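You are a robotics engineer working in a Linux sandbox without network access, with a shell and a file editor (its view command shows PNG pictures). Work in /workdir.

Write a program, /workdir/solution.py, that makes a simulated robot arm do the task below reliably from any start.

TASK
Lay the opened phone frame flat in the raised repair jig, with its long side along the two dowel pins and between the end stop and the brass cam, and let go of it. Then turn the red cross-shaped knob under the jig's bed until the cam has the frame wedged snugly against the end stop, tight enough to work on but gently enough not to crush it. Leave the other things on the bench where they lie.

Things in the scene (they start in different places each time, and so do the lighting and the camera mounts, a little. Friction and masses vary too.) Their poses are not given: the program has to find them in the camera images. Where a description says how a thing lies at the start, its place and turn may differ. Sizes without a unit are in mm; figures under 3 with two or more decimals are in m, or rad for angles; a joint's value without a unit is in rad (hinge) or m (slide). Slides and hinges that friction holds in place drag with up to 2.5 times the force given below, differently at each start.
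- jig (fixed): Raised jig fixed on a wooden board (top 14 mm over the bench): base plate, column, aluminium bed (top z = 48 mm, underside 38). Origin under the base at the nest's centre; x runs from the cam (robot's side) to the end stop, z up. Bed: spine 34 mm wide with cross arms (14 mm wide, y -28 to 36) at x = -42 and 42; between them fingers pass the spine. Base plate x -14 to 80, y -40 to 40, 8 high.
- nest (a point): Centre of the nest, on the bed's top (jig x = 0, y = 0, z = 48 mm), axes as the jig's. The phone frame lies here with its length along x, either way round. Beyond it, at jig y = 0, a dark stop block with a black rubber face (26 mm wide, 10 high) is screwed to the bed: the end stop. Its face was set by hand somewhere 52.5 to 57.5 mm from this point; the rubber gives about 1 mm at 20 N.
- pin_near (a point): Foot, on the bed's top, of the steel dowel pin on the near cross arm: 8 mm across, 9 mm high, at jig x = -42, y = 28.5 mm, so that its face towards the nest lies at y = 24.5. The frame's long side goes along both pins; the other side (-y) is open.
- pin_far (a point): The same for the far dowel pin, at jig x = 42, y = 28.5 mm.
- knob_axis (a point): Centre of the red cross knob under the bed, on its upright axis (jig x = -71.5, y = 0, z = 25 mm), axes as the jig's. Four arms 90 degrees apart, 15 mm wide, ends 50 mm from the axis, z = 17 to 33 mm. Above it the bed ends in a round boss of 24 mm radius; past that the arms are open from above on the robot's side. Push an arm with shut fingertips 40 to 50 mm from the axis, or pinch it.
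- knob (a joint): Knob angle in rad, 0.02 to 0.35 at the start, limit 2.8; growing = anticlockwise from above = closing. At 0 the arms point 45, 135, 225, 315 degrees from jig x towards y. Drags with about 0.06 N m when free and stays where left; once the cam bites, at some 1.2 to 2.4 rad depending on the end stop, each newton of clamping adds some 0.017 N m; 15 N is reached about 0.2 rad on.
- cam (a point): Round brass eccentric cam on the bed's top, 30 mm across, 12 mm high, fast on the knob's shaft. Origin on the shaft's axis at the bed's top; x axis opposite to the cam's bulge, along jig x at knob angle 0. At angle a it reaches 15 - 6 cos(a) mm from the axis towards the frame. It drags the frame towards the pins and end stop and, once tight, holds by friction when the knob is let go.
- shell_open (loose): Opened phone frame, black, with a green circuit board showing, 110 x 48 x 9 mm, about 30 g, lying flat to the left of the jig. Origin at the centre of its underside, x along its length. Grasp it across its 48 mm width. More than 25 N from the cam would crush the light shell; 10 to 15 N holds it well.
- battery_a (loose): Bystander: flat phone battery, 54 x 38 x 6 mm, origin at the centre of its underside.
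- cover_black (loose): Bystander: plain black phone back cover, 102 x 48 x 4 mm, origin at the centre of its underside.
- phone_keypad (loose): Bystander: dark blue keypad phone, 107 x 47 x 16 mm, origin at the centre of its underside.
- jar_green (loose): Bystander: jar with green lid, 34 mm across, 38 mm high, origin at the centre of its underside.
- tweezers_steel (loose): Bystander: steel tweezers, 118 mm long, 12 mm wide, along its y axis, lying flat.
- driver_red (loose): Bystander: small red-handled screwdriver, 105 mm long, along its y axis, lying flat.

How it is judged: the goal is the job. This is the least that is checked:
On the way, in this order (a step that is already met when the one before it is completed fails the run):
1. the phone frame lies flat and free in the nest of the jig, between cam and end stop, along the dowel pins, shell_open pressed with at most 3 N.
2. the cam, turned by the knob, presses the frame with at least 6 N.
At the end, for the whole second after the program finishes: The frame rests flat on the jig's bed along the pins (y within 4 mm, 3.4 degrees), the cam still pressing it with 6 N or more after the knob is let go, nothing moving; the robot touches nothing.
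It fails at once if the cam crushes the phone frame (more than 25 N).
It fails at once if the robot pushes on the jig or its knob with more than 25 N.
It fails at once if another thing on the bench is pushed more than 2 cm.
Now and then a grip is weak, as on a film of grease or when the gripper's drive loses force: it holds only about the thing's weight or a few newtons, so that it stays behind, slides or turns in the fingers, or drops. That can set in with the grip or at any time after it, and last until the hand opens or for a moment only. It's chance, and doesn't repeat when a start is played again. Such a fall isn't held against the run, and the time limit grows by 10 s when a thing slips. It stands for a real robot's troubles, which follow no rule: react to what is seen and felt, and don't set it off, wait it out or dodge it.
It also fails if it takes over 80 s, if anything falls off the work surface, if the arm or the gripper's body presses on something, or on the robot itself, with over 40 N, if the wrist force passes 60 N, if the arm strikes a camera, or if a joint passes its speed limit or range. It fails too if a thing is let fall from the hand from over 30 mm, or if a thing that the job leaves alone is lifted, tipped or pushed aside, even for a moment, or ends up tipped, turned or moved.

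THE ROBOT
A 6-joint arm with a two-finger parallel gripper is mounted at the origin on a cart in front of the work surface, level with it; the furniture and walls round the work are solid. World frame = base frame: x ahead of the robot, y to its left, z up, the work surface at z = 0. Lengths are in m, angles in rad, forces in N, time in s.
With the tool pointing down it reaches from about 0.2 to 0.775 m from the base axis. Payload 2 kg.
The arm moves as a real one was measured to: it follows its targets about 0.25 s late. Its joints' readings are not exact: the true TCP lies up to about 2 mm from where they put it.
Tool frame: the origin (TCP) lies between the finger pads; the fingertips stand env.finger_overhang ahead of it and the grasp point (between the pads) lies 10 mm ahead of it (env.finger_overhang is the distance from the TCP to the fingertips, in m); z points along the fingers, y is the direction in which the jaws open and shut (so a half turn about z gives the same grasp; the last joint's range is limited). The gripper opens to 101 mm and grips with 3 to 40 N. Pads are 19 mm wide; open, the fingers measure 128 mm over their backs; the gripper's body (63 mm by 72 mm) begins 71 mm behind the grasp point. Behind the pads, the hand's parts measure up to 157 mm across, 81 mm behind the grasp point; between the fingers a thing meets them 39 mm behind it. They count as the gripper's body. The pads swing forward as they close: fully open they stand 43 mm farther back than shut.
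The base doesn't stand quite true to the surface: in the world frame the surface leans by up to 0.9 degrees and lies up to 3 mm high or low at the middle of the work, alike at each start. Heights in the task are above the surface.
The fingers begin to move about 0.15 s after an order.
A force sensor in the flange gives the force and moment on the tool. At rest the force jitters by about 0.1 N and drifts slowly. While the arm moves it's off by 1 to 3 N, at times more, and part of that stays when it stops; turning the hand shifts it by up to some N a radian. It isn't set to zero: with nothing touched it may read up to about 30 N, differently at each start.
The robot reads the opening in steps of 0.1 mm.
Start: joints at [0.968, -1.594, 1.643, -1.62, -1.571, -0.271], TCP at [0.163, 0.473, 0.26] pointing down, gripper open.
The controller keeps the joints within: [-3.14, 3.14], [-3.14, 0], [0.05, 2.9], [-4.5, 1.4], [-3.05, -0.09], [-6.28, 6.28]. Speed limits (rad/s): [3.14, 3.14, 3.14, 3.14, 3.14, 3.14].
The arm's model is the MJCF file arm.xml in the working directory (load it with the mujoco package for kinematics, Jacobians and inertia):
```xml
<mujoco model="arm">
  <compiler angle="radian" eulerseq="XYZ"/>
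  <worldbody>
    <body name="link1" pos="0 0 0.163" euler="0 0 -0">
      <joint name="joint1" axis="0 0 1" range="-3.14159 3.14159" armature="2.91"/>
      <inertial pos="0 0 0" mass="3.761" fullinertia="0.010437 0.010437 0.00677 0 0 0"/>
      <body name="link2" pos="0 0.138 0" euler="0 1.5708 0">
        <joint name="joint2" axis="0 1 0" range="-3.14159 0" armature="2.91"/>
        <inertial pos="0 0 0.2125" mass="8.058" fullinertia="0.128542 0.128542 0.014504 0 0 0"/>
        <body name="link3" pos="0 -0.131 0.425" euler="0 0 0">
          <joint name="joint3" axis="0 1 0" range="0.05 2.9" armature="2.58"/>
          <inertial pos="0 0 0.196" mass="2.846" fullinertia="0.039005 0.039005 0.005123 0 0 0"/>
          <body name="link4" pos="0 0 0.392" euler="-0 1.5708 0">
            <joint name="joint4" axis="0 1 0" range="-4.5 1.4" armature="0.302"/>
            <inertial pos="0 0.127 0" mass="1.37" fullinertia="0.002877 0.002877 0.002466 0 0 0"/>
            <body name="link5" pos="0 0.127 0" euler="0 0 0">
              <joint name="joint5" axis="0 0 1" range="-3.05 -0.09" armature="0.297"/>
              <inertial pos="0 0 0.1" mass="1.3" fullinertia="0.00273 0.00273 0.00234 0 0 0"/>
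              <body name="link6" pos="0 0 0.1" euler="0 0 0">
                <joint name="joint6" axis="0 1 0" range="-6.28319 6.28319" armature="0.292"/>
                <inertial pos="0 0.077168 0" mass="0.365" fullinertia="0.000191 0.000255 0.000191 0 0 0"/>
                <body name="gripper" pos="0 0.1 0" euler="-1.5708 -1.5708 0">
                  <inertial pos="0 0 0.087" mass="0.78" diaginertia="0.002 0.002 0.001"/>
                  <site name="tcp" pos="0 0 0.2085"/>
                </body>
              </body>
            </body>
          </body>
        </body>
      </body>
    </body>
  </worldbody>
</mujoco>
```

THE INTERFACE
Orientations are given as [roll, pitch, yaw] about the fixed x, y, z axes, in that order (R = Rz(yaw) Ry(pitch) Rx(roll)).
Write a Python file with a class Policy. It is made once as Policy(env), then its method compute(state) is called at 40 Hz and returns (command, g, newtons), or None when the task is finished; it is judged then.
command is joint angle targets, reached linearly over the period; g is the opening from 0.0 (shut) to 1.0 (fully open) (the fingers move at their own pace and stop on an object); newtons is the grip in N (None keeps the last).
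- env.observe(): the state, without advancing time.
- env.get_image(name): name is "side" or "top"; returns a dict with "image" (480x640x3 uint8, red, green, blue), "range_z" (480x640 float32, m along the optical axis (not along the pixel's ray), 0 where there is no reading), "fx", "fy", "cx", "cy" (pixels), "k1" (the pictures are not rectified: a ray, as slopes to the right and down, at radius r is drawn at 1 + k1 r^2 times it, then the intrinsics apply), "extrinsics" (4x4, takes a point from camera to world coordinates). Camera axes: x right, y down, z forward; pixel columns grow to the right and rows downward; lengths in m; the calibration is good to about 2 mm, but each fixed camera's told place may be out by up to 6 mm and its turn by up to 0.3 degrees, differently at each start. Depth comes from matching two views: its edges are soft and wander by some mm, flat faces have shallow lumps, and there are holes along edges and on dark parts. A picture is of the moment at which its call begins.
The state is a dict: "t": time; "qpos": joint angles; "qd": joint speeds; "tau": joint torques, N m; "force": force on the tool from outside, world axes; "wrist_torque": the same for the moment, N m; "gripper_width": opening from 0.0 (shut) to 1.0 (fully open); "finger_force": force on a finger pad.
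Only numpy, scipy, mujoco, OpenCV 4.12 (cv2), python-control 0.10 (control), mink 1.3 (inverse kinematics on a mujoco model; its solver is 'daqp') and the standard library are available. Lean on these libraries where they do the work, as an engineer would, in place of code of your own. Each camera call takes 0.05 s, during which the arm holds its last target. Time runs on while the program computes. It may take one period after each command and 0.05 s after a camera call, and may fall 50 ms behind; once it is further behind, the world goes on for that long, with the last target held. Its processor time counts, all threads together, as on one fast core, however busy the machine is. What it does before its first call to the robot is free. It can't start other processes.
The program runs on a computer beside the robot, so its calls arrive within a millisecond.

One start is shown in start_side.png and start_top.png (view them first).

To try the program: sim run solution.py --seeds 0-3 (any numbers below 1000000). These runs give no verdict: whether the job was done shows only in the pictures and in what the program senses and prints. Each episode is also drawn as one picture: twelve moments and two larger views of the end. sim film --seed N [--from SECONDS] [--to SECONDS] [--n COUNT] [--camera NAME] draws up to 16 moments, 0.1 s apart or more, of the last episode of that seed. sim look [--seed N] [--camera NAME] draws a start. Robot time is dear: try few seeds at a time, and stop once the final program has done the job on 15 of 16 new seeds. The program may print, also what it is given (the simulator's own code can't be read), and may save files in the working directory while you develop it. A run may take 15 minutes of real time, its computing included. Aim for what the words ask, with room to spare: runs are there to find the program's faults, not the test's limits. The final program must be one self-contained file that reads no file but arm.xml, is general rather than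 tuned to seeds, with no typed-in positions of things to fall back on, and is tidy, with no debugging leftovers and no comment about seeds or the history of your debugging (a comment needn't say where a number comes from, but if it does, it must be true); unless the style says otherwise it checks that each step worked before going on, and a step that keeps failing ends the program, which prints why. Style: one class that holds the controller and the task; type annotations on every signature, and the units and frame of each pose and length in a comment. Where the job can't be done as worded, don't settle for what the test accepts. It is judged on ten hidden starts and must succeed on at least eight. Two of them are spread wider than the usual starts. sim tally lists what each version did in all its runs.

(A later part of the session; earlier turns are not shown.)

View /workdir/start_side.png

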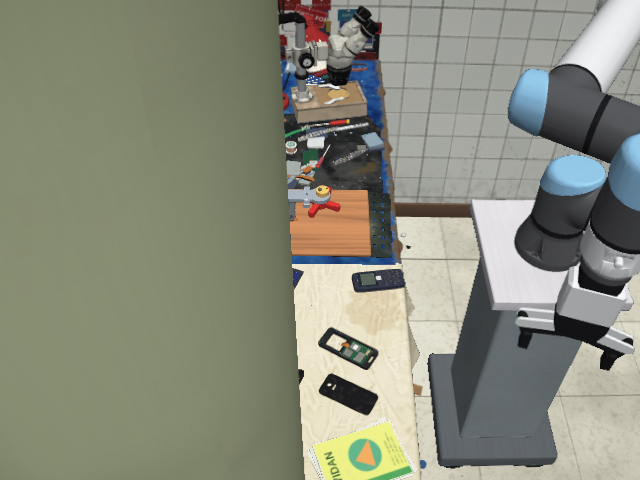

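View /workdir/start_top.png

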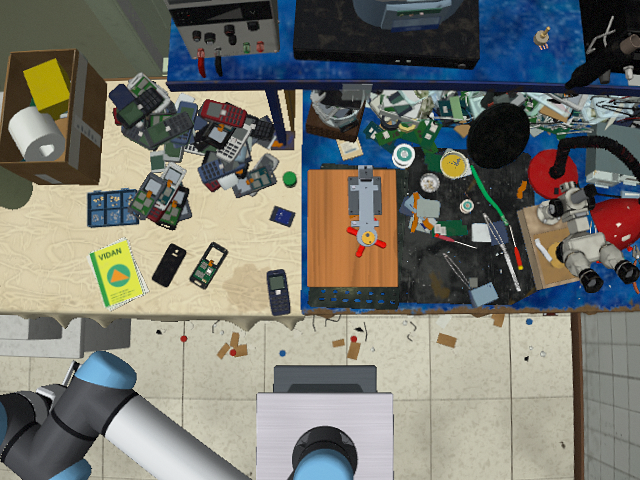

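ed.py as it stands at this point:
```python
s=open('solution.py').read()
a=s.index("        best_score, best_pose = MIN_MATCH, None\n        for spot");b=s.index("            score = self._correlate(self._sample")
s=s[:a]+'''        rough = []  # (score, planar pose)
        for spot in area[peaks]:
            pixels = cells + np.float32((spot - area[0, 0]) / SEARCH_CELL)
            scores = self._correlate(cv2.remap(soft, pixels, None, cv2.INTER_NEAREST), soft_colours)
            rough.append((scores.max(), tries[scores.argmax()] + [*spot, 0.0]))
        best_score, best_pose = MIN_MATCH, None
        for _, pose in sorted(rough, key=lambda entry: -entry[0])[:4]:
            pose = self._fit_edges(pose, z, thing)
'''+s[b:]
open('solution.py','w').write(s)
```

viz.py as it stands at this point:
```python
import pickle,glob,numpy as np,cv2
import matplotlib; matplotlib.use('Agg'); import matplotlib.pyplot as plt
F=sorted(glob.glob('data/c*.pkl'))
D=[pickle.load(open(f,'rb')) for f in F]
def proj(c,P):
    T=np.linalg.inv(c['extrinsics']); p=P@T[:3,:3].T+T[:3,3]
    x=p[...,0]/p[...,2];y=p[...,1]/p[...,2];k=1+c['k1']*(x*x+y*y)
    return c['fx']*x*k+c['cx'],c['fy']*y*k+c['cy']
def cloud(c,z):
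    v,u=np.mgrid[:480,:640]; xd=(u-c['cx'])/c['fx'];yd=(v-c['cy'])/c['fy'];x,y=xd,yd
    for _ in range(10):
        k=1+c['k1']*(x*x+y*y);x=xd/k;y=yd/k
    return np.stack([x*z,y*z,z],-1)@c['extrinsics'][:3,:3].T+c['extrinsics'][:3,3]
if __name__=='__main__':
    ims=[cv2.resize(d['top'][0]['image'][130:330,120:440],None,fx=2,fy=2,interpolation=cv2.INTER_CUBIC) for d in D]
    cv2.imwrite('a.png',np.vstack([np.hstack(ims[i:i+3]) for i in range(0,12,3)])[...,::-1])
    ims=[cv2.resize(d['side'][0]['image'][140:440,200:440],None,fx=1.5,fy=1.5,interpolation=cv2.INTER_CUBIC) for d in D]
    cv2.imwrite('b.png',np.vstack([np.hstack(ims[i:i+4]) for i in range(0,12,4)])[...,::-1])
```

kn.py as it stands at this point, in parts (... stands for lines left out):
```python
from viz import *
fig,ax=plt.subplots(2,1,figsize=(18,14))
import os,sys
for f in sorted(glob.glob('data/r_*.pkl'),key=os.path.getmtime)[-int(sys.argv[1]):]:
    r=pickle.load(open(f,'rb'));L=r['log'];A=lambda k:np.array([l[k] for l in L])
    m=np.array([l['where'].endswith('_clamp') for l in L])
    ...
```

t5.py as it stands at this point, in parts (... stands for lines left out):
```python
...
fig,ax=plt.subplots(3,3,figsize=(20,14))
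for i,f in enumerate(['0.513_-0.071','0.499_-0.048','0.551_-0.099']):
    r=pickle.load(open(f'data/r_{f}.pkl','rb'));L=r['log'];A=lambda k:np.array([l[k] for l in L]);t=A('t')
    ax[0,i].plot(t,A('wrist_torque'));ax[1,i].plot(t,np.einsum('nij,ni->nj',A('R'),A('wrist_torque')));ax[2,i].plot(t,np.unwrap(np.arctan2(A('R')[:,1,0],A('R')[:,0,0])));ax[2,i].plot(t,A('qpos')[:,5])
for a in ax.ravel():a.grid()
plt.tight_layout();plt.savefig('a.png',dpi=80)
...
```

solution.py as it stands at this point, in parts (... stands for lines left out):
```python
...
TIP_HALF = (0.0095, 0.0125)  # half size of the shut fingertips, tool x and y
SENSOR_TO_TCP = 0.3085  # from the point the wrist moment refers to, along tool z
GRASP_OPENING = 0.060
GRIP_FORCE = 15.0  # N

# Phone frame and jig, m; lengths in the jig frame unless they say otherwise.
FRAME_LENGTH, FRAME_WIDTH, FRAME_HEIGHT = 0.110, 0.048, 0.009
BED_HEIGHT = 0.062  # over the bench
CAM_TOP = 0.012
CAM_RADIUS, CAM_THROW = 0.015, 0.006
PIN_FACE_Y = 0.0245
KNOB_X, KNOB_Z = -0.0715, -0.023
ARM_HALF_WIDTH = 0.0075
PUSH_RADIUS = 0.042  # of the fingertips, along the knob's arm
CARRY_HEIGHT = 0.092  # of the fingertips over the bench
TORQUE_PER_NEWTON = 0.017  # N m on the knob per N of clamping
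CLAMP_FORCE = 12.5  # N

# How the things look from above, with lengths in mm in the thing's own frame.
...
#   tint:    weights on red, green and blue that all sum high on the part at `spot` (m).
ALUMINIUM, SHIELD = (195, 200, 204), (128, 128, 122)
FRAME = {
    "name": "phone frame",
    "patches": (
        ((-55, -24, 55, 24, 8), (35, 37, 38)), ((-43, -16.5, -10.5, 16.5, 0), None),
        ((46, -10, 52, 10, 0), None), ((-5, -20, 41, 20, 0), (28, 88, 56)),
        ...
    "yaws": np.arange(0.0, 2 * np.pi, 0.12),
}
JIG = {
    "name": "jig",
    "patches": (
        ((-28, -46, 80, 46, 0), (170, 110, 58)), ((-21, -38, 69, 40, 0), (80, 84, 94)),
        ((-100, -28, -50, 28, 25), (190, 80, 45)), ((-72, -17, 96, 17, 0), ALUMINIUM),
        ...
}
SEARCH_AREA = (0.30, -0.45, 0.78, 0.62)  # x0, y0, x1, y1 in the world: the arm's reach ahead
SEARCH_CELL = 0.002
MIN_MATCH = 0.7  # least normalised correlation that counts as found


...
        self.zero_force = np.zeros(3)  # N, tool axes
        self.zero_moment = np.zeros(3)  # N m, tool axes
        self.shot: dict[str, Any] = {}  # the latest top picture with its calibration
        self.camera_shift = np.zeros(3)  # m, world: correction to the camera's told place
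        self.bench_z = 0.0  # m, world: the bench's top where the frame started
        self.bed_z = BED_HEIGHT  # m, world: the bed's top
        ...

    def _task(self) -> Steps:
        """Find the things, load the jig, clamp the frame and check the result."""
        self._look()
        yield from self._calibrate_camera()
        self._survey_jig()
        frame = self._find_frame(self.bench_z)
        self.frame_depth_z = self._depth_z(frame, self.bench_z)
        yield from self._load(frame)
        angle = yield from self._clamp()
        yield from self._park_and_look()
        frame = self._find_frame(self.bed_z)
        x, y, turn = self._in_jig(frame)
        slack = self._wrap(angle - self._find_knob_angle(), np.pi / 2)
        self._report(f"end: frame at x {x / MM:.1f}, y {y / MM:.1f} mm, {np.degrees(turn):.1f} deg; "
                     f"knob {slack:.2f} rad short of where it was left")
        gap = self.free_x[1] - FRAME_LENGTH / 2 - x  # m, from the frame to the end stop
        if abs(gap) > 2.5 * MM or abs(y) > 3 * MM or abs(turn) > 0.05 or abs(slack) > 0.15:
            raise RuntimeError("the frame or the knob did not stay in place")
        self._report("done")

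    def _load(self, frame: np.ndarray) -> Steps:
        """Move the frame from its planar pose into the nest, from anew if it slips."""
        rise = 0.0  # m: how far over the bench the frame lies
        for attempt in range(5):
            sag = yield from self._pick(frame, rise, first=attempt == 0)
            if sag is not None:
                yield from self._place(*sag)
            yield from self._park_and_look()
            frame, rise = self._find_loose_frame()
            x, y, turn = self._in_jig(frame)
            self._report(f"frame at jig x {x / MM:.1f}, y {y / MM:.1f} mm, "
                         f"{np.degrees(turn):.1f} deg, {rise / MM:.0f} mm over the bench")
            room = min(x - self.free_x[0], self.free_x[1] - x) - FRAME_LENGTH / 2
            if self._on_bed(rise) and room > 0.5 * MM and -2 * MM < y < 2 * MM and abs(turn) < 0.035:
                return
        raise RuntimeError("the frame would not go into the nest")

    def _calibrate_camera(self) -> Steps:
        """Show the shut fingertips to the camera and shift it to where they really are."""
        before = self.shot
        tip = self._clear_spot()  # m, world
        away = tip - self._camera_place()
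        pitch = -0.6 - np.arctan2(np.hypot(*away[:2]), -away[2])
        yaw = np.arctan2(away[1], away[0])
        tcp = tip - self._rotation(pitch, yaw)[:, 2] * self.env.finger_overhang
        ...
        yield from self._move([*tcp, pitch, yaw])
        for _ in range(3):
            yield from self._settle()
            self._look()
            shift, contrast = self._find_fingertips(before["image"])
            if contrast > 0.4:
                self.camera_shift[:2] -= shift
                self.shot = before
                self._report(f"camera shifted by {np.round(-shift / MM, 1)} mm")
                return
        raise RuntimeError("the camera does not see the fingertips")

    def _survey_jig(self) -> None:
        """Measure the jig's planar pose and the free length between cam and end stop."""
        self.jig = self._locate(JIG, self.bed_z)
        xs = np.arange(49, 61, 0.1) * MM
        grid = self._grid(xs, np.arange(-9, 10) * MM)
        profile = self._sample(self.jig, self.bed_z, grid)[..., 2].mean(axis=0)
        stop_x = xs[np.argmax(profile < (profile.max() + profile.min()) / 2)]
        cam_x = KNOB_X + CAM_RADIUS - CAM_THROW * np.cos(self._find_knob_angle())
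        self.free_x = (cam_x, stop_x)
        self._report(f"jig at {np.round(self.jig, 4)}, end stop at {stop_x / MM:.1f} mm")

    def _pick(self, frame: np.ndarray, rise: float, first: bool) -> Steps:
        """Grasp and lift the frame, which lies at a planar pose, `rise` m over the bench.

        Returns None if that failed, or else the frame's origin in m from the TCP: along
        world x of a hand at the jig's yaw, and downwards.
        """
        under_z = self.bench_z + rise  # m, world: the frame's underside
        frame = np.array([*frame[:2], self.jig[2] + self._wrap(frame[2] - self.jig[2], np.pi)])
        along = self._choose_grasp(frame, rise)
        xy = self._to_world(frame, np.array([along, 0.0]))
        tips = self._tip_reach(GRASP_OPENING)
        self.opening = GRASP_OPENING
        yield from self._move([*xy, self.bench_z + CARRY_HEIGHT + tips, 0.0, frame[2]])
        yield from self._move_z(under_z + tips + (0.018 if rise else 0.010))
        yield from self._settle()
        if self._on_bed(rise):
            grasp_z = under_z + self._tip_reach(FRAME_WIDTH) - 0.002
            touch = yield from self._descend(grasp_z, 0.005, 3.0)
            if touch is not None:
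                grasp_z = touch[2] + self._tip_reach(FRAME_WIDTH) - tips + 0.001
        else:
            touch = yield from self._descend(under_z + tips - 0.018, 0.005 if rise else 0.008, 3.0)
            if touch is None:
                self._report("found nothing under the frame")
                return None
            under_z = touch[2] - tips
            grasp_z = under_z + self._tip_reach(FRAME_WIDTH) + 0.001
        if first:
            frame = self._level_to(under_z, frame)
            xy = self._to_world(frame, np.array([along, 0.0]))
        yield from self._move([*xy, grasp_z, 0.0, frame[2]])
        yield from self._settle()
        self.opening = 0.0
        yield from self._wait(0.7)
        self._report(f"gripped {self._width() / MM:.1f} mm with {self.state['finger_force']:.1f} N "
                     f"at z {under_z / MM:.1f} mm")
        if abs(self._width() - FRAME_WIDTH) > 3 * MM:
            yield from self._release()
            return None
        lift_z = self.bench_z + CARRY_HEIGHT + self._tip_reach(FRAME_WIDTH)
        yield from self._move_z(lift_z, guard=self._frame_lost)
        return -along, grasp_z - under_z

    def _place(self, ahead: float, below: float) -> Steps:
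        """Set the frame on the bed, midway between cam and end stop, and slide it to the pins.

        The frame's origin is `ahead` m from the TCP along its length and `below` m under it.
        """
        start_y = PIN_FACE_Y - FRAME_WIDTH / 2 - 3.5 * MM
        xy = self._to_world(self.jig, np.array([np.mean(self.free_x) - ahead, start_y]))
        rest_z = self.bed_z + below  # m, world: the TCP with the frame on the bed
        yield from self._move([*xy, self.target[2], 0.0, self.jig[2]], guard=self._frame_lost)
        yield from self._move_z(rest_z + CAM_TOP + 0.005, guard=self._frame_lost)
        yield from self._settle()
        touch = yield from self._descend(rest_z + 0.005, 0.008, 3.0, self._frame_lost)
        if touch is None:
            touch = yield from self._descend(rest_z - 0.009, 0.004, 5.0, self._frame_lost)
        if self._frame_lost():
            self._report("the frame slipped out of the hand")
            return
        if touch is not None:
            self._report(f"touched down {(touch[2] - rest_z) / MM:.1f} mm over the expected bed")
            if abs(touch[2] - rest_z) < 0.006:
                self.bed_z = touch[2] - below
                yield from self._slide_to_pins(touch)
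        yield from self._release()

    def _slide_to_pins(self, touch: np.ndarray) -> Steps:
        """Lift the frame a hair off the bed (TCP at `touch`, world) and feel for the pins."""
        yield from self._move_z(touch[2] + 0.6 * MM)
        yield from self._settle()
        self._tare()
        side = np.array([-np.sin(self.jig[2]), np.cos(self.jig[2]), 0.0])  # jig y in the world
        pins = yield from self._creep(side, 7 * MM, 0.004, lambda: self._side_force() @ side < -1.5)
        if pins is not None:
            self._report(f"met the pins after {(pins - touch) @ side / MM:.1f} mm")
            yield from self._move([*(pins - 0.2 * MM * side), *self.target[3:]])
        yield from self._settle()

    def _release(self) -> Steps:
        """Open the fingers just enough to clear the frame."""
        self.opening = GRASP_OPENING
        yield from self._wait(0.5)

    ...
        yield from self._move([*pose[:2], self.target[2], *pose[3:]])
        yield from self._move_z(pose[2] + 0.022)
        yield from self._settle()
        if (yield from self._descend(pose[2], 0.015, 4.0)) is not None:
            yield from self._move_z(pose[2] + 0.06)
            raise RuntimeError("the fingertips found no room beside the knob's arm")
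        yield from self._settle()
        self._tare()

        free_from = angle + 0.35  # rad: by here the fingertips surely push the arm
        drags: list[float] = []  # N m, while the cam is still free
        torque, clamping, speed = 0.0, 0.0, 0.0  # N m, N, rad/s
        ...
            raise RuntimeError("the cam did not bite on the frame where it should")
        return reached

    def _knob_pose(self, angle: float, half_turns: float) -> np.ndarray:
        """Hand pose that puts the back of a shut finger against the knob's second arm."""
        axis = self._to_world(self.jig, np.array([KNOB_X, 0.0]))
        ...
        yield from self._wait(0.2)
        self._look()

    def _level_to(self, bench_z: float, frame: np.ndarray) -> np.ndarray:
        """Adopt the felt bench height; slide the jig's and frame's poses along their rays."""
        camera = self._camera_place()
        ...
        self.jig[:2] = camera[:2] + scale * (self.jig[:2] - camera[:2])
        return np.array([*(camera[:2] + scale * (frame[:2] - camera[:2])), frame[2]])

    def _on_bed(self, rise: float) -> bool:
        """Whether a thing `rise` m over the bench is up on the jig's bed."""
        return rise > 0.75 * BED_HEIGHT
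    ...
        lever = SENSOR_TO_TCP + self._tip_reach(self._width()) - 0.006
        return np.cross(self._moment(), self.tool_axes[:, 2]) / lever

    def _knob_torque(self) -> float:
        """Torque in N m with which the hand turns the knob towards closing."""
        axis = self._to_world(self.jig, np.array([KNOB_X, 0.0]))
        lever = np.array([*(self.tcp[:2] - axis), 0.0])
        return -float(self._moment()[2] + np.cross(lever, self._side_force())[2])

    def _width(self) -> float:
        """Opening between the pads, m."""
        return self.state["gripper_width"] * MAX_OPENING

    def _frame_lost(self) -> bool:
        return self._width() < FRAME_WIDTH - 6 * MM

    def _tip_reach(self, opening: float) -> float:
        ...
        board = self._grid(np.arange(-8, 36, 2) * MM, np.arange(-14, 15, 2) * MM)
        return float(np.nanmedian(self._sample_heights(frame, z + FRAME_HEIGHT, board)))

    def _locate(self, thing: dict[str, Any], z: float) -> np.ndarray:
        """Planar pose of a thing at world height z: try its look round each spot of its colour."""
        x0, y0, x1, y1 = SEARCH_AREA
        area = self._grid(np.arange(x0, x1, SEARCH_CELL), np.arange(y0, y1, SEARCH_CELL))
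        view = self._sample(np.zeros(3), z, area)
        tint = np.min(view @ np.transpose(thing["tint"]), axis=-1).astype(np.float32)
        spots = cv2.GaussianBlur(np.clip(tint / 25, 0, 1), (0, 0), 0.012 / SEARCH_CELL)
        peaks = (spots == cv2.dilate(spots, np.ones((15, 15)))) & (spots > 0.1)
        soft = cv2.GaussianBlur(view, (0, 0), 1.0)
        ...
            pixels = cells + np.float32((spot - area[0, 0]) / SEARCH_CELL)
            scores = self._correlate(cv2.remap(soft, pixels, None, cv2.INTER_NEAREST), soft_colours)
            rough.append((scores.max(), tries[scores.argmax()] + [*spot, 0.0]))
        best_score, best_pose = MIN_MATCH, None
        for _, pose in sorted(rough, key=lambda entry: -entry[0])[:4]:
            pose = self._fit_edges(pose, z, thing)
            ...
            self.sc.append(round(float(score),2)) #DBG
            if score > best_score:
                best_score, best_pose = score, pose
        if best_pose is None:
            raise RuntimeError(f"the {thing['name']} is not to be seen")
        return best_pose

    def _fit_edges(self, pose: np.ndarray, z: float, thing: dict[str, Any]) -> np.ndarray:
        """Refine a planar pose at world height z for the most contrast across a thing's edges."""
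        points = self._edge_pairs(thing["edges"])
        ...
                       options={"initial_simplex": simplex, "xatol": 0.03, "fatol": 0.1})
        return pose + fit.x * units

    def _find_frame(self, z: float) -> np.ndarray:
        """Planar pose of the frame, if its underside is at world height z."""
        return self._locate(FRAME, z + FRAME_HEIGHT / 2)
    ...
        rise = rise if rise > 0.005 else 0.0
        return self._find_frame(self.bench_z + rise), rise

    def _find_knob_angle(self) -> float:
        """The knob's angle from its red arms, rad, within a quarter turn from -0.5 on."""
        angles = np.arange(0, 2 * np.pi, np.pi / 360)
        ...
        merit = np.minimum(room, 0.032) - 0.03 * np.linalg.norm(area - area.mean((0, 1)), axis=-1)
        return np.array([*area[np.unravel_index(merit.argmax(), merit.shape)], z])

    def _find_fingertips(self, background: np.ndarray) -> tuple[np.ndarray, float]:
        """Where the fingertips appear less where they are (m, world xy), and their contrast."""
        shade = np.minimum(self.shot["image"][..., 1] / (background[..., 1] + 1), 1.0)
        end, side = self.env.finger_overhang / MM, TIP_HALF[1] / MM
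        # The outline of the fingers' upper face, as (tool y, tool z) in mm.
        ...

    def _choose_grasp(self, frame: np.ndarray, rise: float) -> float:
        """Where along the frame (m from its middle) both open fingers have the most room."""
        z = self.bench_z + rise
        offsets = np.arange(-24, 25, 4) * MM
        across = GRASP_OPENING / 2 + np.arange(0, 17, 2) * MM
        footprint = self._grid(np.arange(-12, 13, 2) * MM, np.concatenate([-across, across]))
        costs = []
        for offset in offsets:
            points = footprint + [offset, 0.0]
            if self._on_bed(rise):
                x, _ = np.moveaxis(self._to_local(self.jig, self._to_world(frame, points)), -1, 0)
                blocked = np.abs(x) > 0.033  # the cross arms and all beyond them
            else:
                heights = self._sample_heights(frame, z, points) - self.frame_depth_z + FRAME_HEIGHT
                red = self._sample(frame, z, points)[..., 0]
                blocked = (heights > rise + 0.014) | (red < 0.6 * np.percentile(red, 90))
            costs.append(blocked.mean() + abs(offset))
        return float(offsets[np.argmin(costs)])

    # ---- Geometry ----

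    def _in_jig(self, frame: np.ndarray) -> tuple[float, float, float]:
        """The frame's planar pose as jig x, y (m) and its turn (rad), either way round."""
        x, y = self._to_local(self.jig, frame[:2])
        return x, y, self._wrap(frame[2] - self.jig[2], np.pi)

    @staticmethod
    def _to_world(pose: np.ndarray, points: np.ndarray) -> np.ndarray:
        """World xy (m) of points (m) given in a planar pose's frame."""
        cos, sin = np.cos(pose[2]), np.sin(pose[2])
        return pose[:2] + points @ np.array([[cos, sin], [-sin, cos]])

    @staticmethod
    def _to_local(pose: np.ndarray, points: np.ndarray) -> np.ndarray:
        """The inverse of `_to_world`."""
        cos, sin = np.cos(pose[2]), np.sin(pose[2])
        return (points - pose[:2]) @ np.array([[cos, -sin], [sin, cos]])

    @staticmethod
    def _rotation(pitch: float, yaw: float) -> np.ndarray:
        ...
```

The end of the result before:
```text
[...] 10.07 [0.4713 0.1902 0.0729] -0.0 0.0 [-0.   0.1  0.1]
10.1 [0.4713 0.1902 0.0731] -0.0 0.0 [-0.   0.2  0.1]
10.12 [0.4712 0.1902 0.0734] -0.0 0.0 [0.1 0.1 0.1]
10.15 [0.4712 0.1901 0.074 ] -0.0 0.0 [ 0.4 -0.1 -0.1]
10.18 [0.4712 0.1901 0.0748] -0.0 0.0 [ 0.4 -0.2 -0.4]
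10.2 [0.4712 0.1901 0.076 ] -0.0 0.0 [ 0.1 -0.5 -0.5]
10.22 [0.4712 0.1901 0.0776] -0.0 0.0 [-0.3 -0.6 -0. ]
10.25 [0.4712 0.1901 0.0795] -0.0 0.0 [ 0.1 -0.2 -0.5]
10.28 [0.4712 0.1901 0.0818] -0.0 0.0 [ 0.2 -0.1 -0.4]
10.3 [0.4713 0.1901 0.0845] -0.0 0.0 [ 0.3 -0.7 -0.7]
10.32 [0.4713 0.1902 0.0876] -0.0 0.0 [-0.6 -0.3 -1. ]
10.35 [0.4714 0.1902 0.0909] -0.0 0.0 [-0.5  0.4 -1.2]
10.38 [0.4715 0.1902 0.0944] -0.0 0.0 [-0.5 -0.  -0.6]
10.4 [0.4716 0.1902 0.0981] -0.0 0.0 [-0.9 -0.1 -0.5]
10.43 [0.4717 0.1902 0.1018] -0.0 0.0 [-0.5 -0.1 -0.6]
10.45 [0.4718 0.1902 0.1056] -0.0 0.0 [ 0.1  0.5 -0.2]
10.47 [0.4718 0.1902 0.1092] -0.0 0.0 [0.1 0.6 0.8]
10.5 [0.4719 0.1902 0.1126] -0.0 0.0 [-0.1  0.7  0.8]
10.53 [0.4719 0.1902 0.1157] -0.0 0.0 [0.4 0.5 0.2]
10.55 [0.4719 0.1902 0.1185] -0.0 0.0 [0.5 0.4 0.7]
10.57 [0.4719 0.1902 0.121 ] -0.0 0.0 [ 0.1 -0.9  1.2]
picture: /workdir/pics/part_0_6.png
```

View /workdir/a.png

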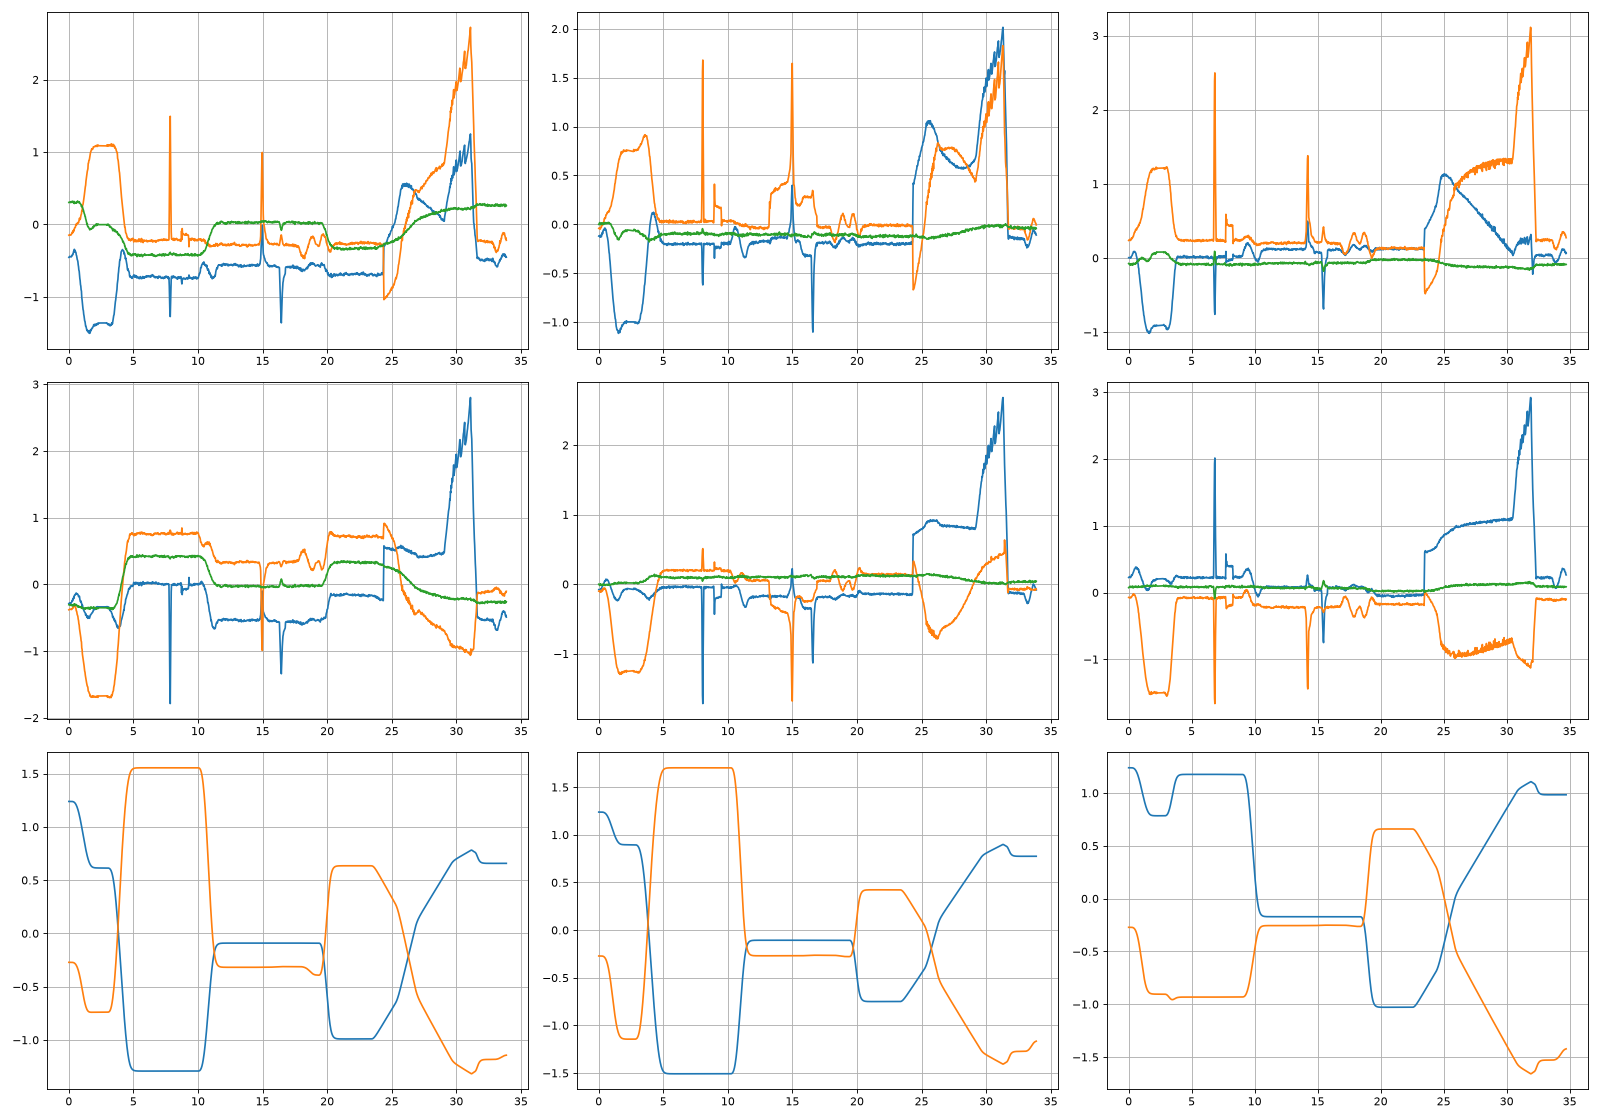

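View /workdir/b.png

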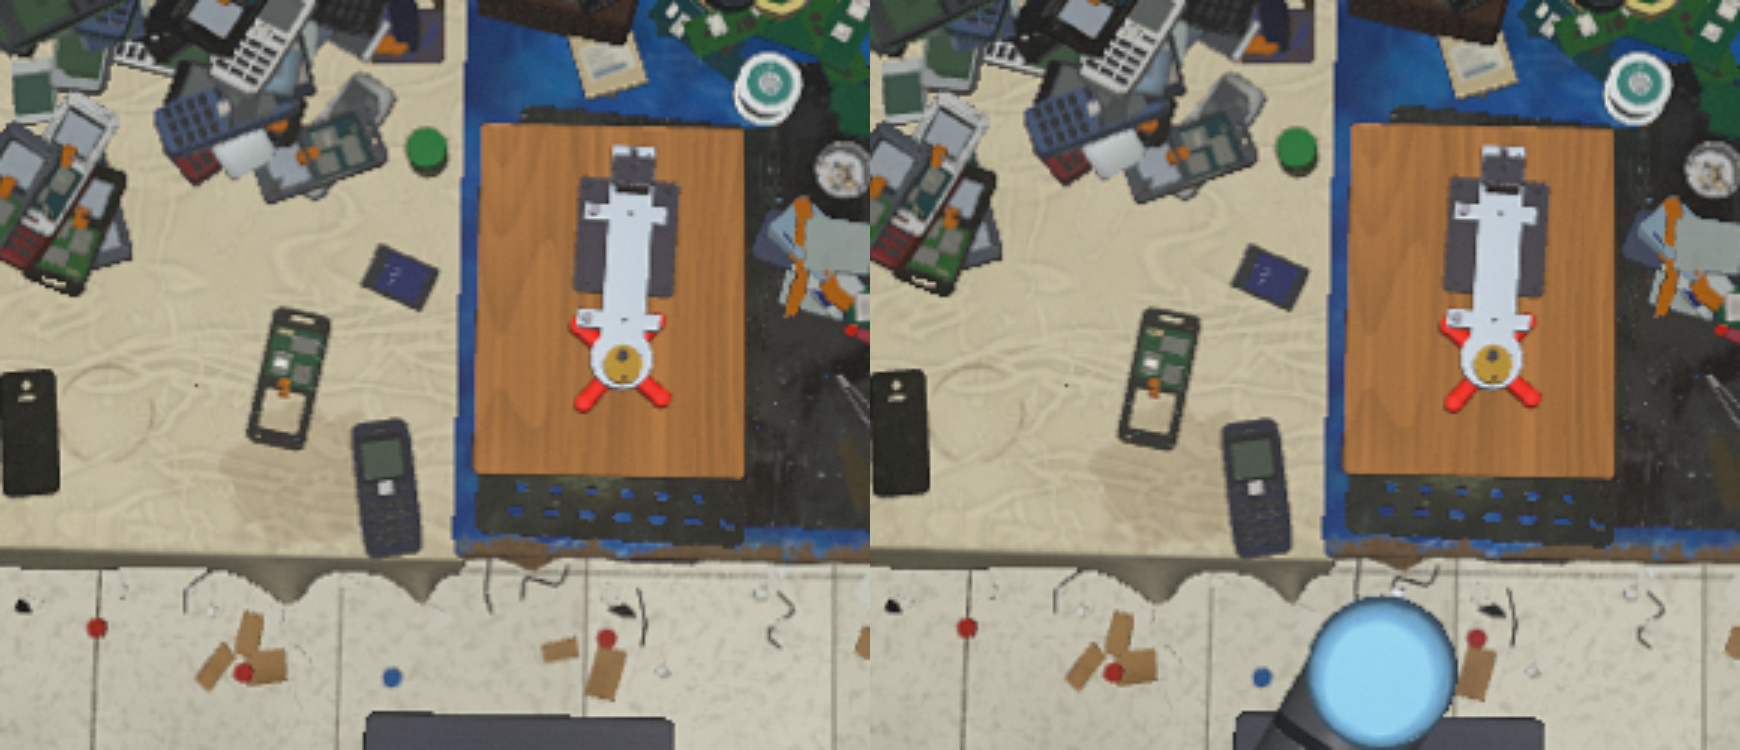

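```bash
cd /workdir; cat > ed.py <<'E'
s=open('solution.py').read()
def between(a,b,new):
    global s
    i=s.index(a);j=s.index(b,i);s=s[:i]+new+s[j:]
def rep(a,b):
    global s
    assert s.count(a)==1,a
    s=s.replace(a,b)
rep("GRIP_FORCE = 15.0  # N","GRIP_OPENING = 0.038  # under the frame's width, but too wide to snap shut on a slipping frame\nGRIP_FORCE = 15.0  # N")
rep("BED_HEIGHT = 0.062  # over the bench","BOARD_HEIGHT, BED_HEIGHT = 0.014, 0.062  # over the bench")
rep("CLAMP_FORCE = 12.5  # N","CLAMP_STIFFNESS = 12e3  # N of clamping per m of the cam's reach\nCLAMP_FORCE = 12.0  # N\nBITE_FORCE = 3.0  # N of clamping that counts as the cam's bite")
rep("MIN_MATCH = 0.7  # least normalised correlation that counts as found","""FLAT_MATCH, TILTED_MATCH = 0.72, 0.45  # least correlation with the look of a thing lying so
STOP_EDGE_BIAS = 0.0007  # m by which the end stop's face looks farther than the cam finds it""")
rep("""        self.camera_shift = np""","""        self.first_image = np.zeros(0)  # the top picture of the untouched scene
        self.frame_start: np.ndarray | None = None  # planar pose, once it has been found
        self.camera_shift = np""")
between("        self._look()\n        yield from self._calibrate","    def _calibrate_camera",'''        self._look()
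        self.first_image = self.shot["image"]
        yield from self._calibrate_camera()
        self._survey()
        yield from self._load(self.frame_start)
        angle = yield from self._clamp()
        yield from self._park_and_look()
        self._check_clamped(angle)
        self._report("done")

    def _load(self, frame: np.ndarray) -> Steps:
        """Move the frame from its planar pose into the nest, from anew if it slips."""
        rise = 0.0  # m: how far over the bench the frame lies
        for attempt in range(5):
            hold = yield from self._pick(frame, rise, first=attempt == 0)
            if hold is not None:
                yield from self._place(*hold)
            yield from self._park_and_look()
            frame, rise = self._find_frame_again()
            x, y, turn = self._in_jig(frame)
            self._report(f"frame at jig x {x / MM:.1f}, y {y / MM:.1f} mm, "
                         f"{np.degrees(turn):.1f} deg, {rise / MM:.0f} mm over the bench")
            room = min(x - self.free_x[0], self.free_x[1] - x) - FRAME_LENGTH / 2
            if self._on_bed(rise) and room > 0.5 * MM and abs(y) < 2 * MM and abs(turn) < 0.035:
                return
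        raise RuntimeError("the frame would not go into the nest")

    def _check_clamped(self, angle: float) -> None:
        """Check in the picture that the frame is home and the knob still at `angle`."""
        frame, rise = self._find_frame_again()
        x, y, turn = self._in_jig(frame)
        gap = self.free_x[1] - FRAME_LENGTH / 2 - x  # m, from the frame to the end stop
        slack = self._wrap(angle - self._find_knob_angle(), np.pi / 2)
        self._report(f"frame {gap / MM:.1f} mm from the end stop, at y {y / MM:.1f} mm, "
                     f"{np.degrees(turn):.1f} deg; knob {slack:.2f} rad back")
        if not self._on_bed(rise) or abs(gap) > 2 * MM or abs(y) > 3 * MM or abs(turn) > 0.05:
            raise RuntimeError("the frame does not lie against the pins and the end stop")
        if abs(slack) > 0.12:
            raise RuntimeError("the knob did not stay where it was left")

''')
rep("        before = self.shot\n","")
rep('self._find_fingertips(before["image"])','self._find_fingertips()')
rep("                self.shot = before\n","                self.shot[\"image\"] = self.first_image  # the arm hides nothing in it\n")
rep("def _find_fingertips(self, background: np.ndarray)","def _find_fingertips(self)")
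rep("(background[..., 1] + 1)","(self.first_image[..., 1] + 1)")
between("    def _survey_jig","    def _pick",'''    def _survey(self) -> None:
        """Find the jig, the free length between its cam and end stop, and the frame."""
        match, self.jig = self._locate(JIG, self.bed_z)
        if match < FLAT_MATCH:
            raise RuntimeError("the jig is not to be seen")
        xs = np.arange(49, 61, 0.1) * MM
        strip = self._grid(xs, np.arange(-9, 10) * MM)
        profile = self._sample(self.jig, self.bed_z, strip)[..., 2].mean(axis=0)
        stop_x = xs[np.argmax(profile < (profile.max() + profile.min()) / 2)] - STOP_EDGE_BIAS
        self.free_x = (self._cam_face_x(self._find_knob_angle()), stop_x)
        self._report(f"jig at {np.round(self.jig, 3)}, end stop at {stop_x / MM:.1f} mm")

        match, frame = self._locate(FRAME, self.bench_z + FRAME_HEIGHT / 2)
        if match < FLAT_MATCH:
            raise RuntimeError("the phone frame is not to be seen")
        self.frame_start = frame
        self.frame_depth_z = self._depth_z(frame, self.bench_z)

''')
between("    def _pick","    def _slide_to_pins",'''    def _pick(self, frame: np.ndarray, rise: float, first: bool) -> Steps:
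        """Grasp and lift the frame, which lies at a planar pose, `rise` m over the bench.

        Returns how far the frame's origin is from the TCP, in m along tool x and z; None if
        the grasp failed.
        """
        under_z = self.bench_z + rise  # m, world: the frame's underside
        frame = np.array([*frame[:2], self.jig[2] + self._wrap(frame[2] - self.jig[2], np.pi)])
        along = self._choose_grasp(frame, rise)
        xy = self._to_world(frame, np.array([along, 0.0]))
        open_tips, shut_tips = self._tip_reach(GRASP_OPENING), self._tip_reach(FRAME_WIDTH)
        self.opening = GRASP_OPENING
        yield from self._move([*xy, self.bench_z + CARRY_HEIGHT + open_tips, 0.0, frame[2]])
        near_jig = np.linalg.norm(xy - self.jig[:2]) < 0.15 and not first
        slow_from = self.bed_z + CAM_TOP if near_jig else under_z + (0.008 if rise else 0.0)
        yield from self._move_z(slow_from + 0.009 + open_tips)
        yield from self._settle()
        if self._on_bed(rise):  # the fingers pass the spine, with nothing to feel for
            grasp_z = under_z + shut_tips - 0.002
            touch = yield from self._descend(grasp_z, 0.008, 3.0)
            if touch is not None:
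                grasp_z = touch[2] - open_tips + shut_tips + 0.001
        else:
            speed = 0.012 if near_jig else 0.008
            touch = yield from self._descend(under_z + open_tips - 0.022, speed, 3.0)
            if touch is None or touch[2] - open_tips > under_z + 0.02:
                self._report("the fingers did not get down beside the frame")
                return None
            under_z = touch[2] - open_tips
            grasp_z = under_z + shut_tips + 0.001
        if first:
            frame = self._adopt_bench_height(under_z, frame)
            xy = self._to_world(frame, np.array([along, 0.0]))
        yield from self._move([*xy, grasp_z, 0.0, frame[2]])
        yield from self._settle()
        if not (yield from self._grip()):
            return None
        yield from self._move_z(self.bench_z + CARRY_HEIGHT + shut_tips, self._frame_lost)
        return -along, grasp_z - under_z

    def _grip(self) -> Steps:
        """Close on the frame, again if the grip feels wrong; return whether it is held."""
        for _ in range(3):
            self.opening = GRIP_OPENING
            yield from self._wait(0.6)
            width, force = self._width(), self.state["finger_force"]
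            self._report(f"gripped {width / MM:.1f} mm with {force:.1f} N")
            if abs(width - FRAME_WIDTH) < 3 * MM and force > GRIP_FORCE / 2:
                return True
            yield from self._release()
        return False

    def _place(self, ahead: float, below: float) -> Steps:
        """Set the frame on the bed, midway between cam and end stop, and slide it to the pins.

        The frame's origin is `ahead` m from the TCP along tool x and `below` m under it.
        """
        spot = np.array([np.mean(self.free_x) - ahead, PIN_FACE_Y - FRAME_WIDTH / 2 - 3.5 * MM])
        rest_z = self.bed_z + below  # m, world: the TCP with the frame on the bed
        lost = self._frame_lost
        xy = self._to_world(self.jig, spot)
        yield from self._move([*xy, self.target[2], 0.0, self.jig[2]], lost)
        yield from self._move_z(rest_z + CAM_TOP + 0.005, lost)
        for next_nudge in np.array([-2.2, 2.2, -4.4, 4.4, 0.0]) * MM:  # along jig x
            yield from self._settle()
            touch = yield from self._descend(rest_z + 0.005, 0.008, 3.0, lost)
            if touch is None or lost():
                break
            self._report(f"an end caught {(touch[2] - rest_z) / MM:.1f} mm over the bed")
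            yield from self._move_z(touch[2] + 0.002)
            xy = self._to_world(self.jig, spot + [next_nudge, 0.0])
            yield from self._move([*xy, *self.target[2:]])
        touch = yield from self._descend(rest_z - 0.008, 0.004, 5.0, lost)
        if lost():
            self._report("the frame slipped out of the hand")
        elif touch is not None and abs(touch[2] - rest_z) < 0.006:
            self._report(f"touched down {(touch[2] - rest_z) / MM:.1f} mm over the expected bed")
            self.bed_z = touch[2] - below
            yield from self._slide_to_pins(touch)
        yield from self._release()

''')
between("        free_from = angle","    def _knob_pose",'''        reached = yield from self._tighten(angle, half_turns)
        self._command(self._knob_pose(reached - 0.02, half_turns))
        yield from self._wait(0.2)
        yield from self._move(self._knob_pose(reached - 0.12, half_turns))
        yield from self._settle()
        squeeze = self._cam_face_x(reached) + FRAME_LENGTH - self.free_x[1]
        if reached > MAX_KNOB_ANGLE - 0.05 or squeeze < -0.5 * MM:
            yield from self._park_and_look()
            raise RuntimeError("the cam did not bite on the frame where it should")
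        return reached

    def _tighten(self, angle: float, half_turns: float) -> Steps:
        """Turn on from knob angle `angle` to the clamping force; return the angle reached.

        The force is the mean of two estimates: by the rise of the push over the free knob's
        drag, which depends on friction, and by the cam's advance since it bit, which doesn't.
        """
        pushing_from = angle + 0.25  # rad: by here the fingertips surely touch the arm
        history = np.zeros((0, 2))  # knob angle (rad) and torque (N m)
        torque = drag = speed = by_torque = by_advance = 0.0  # N m, N m, rad/s, N, N
        reached = bite = angle  # rad
        while reached < MAX_KNOB_ANGLE - 0.03:
            wanted = 0.07 if by_torque > BITE_FORCE else 0.5 if pushing_from < angle < 1.0 else 0.2
            speed = min(wanted, speed + 1.5 * PERIOD)
            angle += speed * PERIOD
            self._command(self._knob_pose(angle, half_turns))
            yield
            reached = angle + self._wrap(self._tool_yaw() - self.target[4], np.pi)
            torque += 0.5 * (self._knob_torque(reached) - torque)
            history = np.vstack([history, [reached, torque]])
            if by_torque < BITE_FORCE:  # the sensor's zero wanders as the hand turns: follow it
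                free = history[history[:, 0] > max(pushing_from, reached - 0.3)]
                drag = np.median(free[:, 1]) if len(free) > 10 else 0.17
                bite = reached
            by_torque = (torque - drag) / TORQUE_PER_NEWTON
            advance = self._cam_face_x(reached) - self._cam_face_x(bite)
            by_advance = BITE_FORCE + CLAMP_STIFFNESS * advance
            if (by_torque + by_advance) / 2 > CLAMP_FORCE and by_torque > 0.6 * CLAMP_FORCE:
                break
        self._report(f"knob at {reached:.2f} rad; clamping {by_torque:.1f} N by torque, "
                     f"{by_advance:.1f} N by advance")
        return reached

''')
rep("        self._tare()\n\n        reached","        self._tare()\n        reached")
rep("ARM_HALF_WIDTH =","MAX_KNOB_ANGLE = 2.75  # rad\nARM_HALF_WIDTH =")
rep("self._descend(pose[2], 0.015, 4.0)","self._descend(pose[2], 0.011, 3.0)")
between("    def _level_to","    def _on_bed",'''    def _adopt_bench_height(self, bench_z: float, frame: np.ndarray) -> np.ndarray:
        """Correct all that was seen for the felt bench height; return the frame's planar pose."""
        change = bench_z - self.bench_z
        self.jig = self._along_ray(self.jig, self.bed_z, self.bed_z + change)
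        frame = self._along_ray(frame, self.bench_z, bench_z)
        self.bench_z, self.bed_z = bench_z, self.bed_z + change
        return frame

''')
between("    def _knob_torque","    def _width",'''    def _knob_torque(self, angle: float) -> float:
        """Torque in N m with which the fingertips push the knob, at `angle`, towards closing."""
        heading = self.jig[2] + 0.75 * np.pi + angle
        return float(self._side_force() @ [np.sin(heading), -np.cos(heading), 0.0]) * PUSH_RADIUS

''')
rep("FRAME_WIDTH - 6 * MM","FRAME_WIDTH - 5 * MM")
rep('''    def _locate(self, thing: dict[str, Any], z: float) -> np.ndarray:
        """Planar pose of a thing at world height z: try its look round each spot of its colour."""''','''    def _locate(self, thing: dict[str, Any], z: float) -> tuple[float, np.ndarray]:
        """Match (0 to 1) and planar pose of a thing at world height z.

        Its look is tried round each spot of its colour, and the best tries are refined.
        """''')
rep("        spots = cv2.Gauss","""        if self.frame_start is not None:  # leave out the clutter: all that has not changed
            before = self._read(self.first_image, self._level_points(np.zeros(3), z, area))
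            changed = np.abs(view - before).max(axis=-1) > 15
            tint *= changed | (np.linalg.norm(area - self.frame_start[:2], axis=-1) < 0.06)
        spots = cv2.Gauss""")
rep("best_score, best_pose = MIN_MATCH, None","best_score, best_pose = 0.0, np.zeros(3)")
between("        if best_pose is None:","    def _fit_edges","        return best_score, best_pose\n\n")
s=s.replace('    "name": "phone frame",\n','').replace('    "name": "jig",\n','')
between("    def _find_frame(self","    def _find_knob_angle",'''    def _find_frame_again(self) -> tuple[np.ndarray, float]:
        """Planar pose of the frame wherever it has got to, and its height in m over the bench."""
        z = self.bed_z
        match, frame = self._locate(FRAME, z + FRAME_HEIGHT / 2)
        if match < 0.85:
            low_z = self.bench_z + BOARD_HEIGHT / 2
            low_match, low_frame = self._locate(FRAME, low_z + FRAME_HEIGHT / 2)
            if low_match > match:
                match, frame, z = low_match, low_frame, low_z
        if match < TILTED_MATCH:
            raise RuntimeError("the phone frame is no longer to be seen")
        rise = self._depth_z(frame, z) - self.frame_depth_z
        self.sc.append(round(rise*1e3)) #DBG
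        if self._on_bed(rise):
            rise = self.bed_z - self.bench_z
        elif not rise > 0.004:
            rise = 0.0
        frame = self._along_ray(frame, z, self.bench_z + rise)
        return self._fit_edges(frame, self.bench_z + rise + FRAME_HEIGHT / 2, FRAME), rise

    def _along_ray(self, pose: np.ndarray, old_z: float, new_z: float) -> np.ndarray:
        """A planar pose seen as if at world height `old_z`, moved to height `new_z`."""
        camera = self._camera_place()
        scale = (camera[2] - new_z) / (camera[2] - old_z)
        return np.array([*(camera[:2] + scale * (pose[:2] - camera[:2])), pose[2]])

''')
between("        z = self.bench_z + rise\n        offsets","    # ---- Geometry",'''        z = self.bench_z + rise
        offsets = np.arange(-36, 37, 4) * MM
        width = np.arange(-12, 13, 2) * MM
        tips, links = (self._grid(width, np.concatenate([-across, across]) * MM)
                       for across in (np.arange(29, 46, 2), np.arange(30, 65, 4)))
        bench = self.frame_depth_z - FRAME_HEIGHT  # m, world, as depth reads it
        costs = []
        for offset in offsets:
            at_tips, at_links = tips + [offset, 0.0], links + [offset, 0.0]
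            if self._on_bed(rise):
                x = self._to_local(self.jig, self._to_world(frame, at_tips))[..., 0]
                blocked = np.mean(np.abs(x) > 0.033)  # the cross arms and all beyond them
            else:
                red = self._sample(frame, z, at_tips)[..., 0]
                low = self._sample_heights(frame, z, at_tips) > bench + rise + 0.014
                high = self._sample_heights(frame, z + 0.045, at_links) > bench + rise + 0.035
                blocked = np.mean(low | (red < 0.6 * np.percentile(red, 90))) + np.mean(high)
            costs.append(blocked + 2 * abs(offset))
        return float(offsets[np.argmin(costs)])

''')
rep("    @staticmethod\n    def _to_world",'''    @staticmethod
    def _cam_face_x(angle: float) -> float:
        """Jig x (m) up to which the cam reaches at a knob angle."""
        return KNOB_X + CAM_RADIUS - CAM_THROW * np.cos(angle)

    @staticmethod
    def _to_world''')
open('solution.py','w').write(s)
E
python ed.py; sed -i 's/K=s._knob_torque()/K=s._knob_torque(s._tool_yaw()-s.jig[2]-.75*np.pi)/; s/sorted(s.sc)\[::-1\]\[:6\]/s.sc/' tail.txt
cat > off2.py <<'E'
from viz import *
import solution as S,os
class Env:
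    finger_overhang=.025
    def observe(s):return D[0]['st']
for f in sorted(glob.glob('data/r_*.pkl'),key=os.path.getmtime):
    r=pickle.load(open(f,'rb'));L=r['log'];A=lambda k:np.array([l[k] for l in L])
    p=S.Policy(Env());p._report=lambda t:0;p.camera_shift=r['shift']
    def use(i):p.shot=dict(r['shots'][i][1]);p.shot['image']=p.shot['image'].astype('f4')
    use(0);p.first_image=p.shot['image'];p._survey();g=p._choose_grasp(p.frame_start,0.);p._adopt_bench_height(r['bench'],p.frame_start);p.bed_z=r['bed'];p.sc=[]
    for i in range(2,len(r['shots'])):use(i);p._find_frame_again()
    m=np.array([l['where'].endswith('_clamp') for l in L]);lev=0
    if m.any():
        T=np.abs(np.einsum('nij,ni->nj',A('R')[m],A('S')[m])[:,1]);K=A('K')[m];lev=np.polyfit(T[-70:],K[-70:],1)[0]
    print(f,g,p.sc,'lever %.3f'%lev)
E
python off2.py
```

```text
data/r_0.504_-0.063.pkl 0.0 [0.94, 63, 0.95, 61] lever 0.044
data/r_0.556_-0.115.pkl 0.016 [0.95, 61, 0.93, 60] lever 0.042
data/r_0.587_-0.053.pkl 0.0 [0.94, 67, 0.93, 65] lever 0.047
data/r_0.551_-0.099.pkl 0.0 [0.93, 60, 0.93, 62] lever 0.043
data/r_0.555_-0.043.pkl 0.0 [0.94, 59, 0.95, 59] lever 0.044
data/r_0.557_-0.075.pkl 0.0 [0.64, 0.93, 2] lever 0.000
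data/r_0.513_-0.071.pkl 0.0 [0.92, 62, 0.91, 64] lever 0.038
data/r_0.499_-0.048.pkl 0.0 [0.92, 58, 0.91, 60] lever 0.041
```

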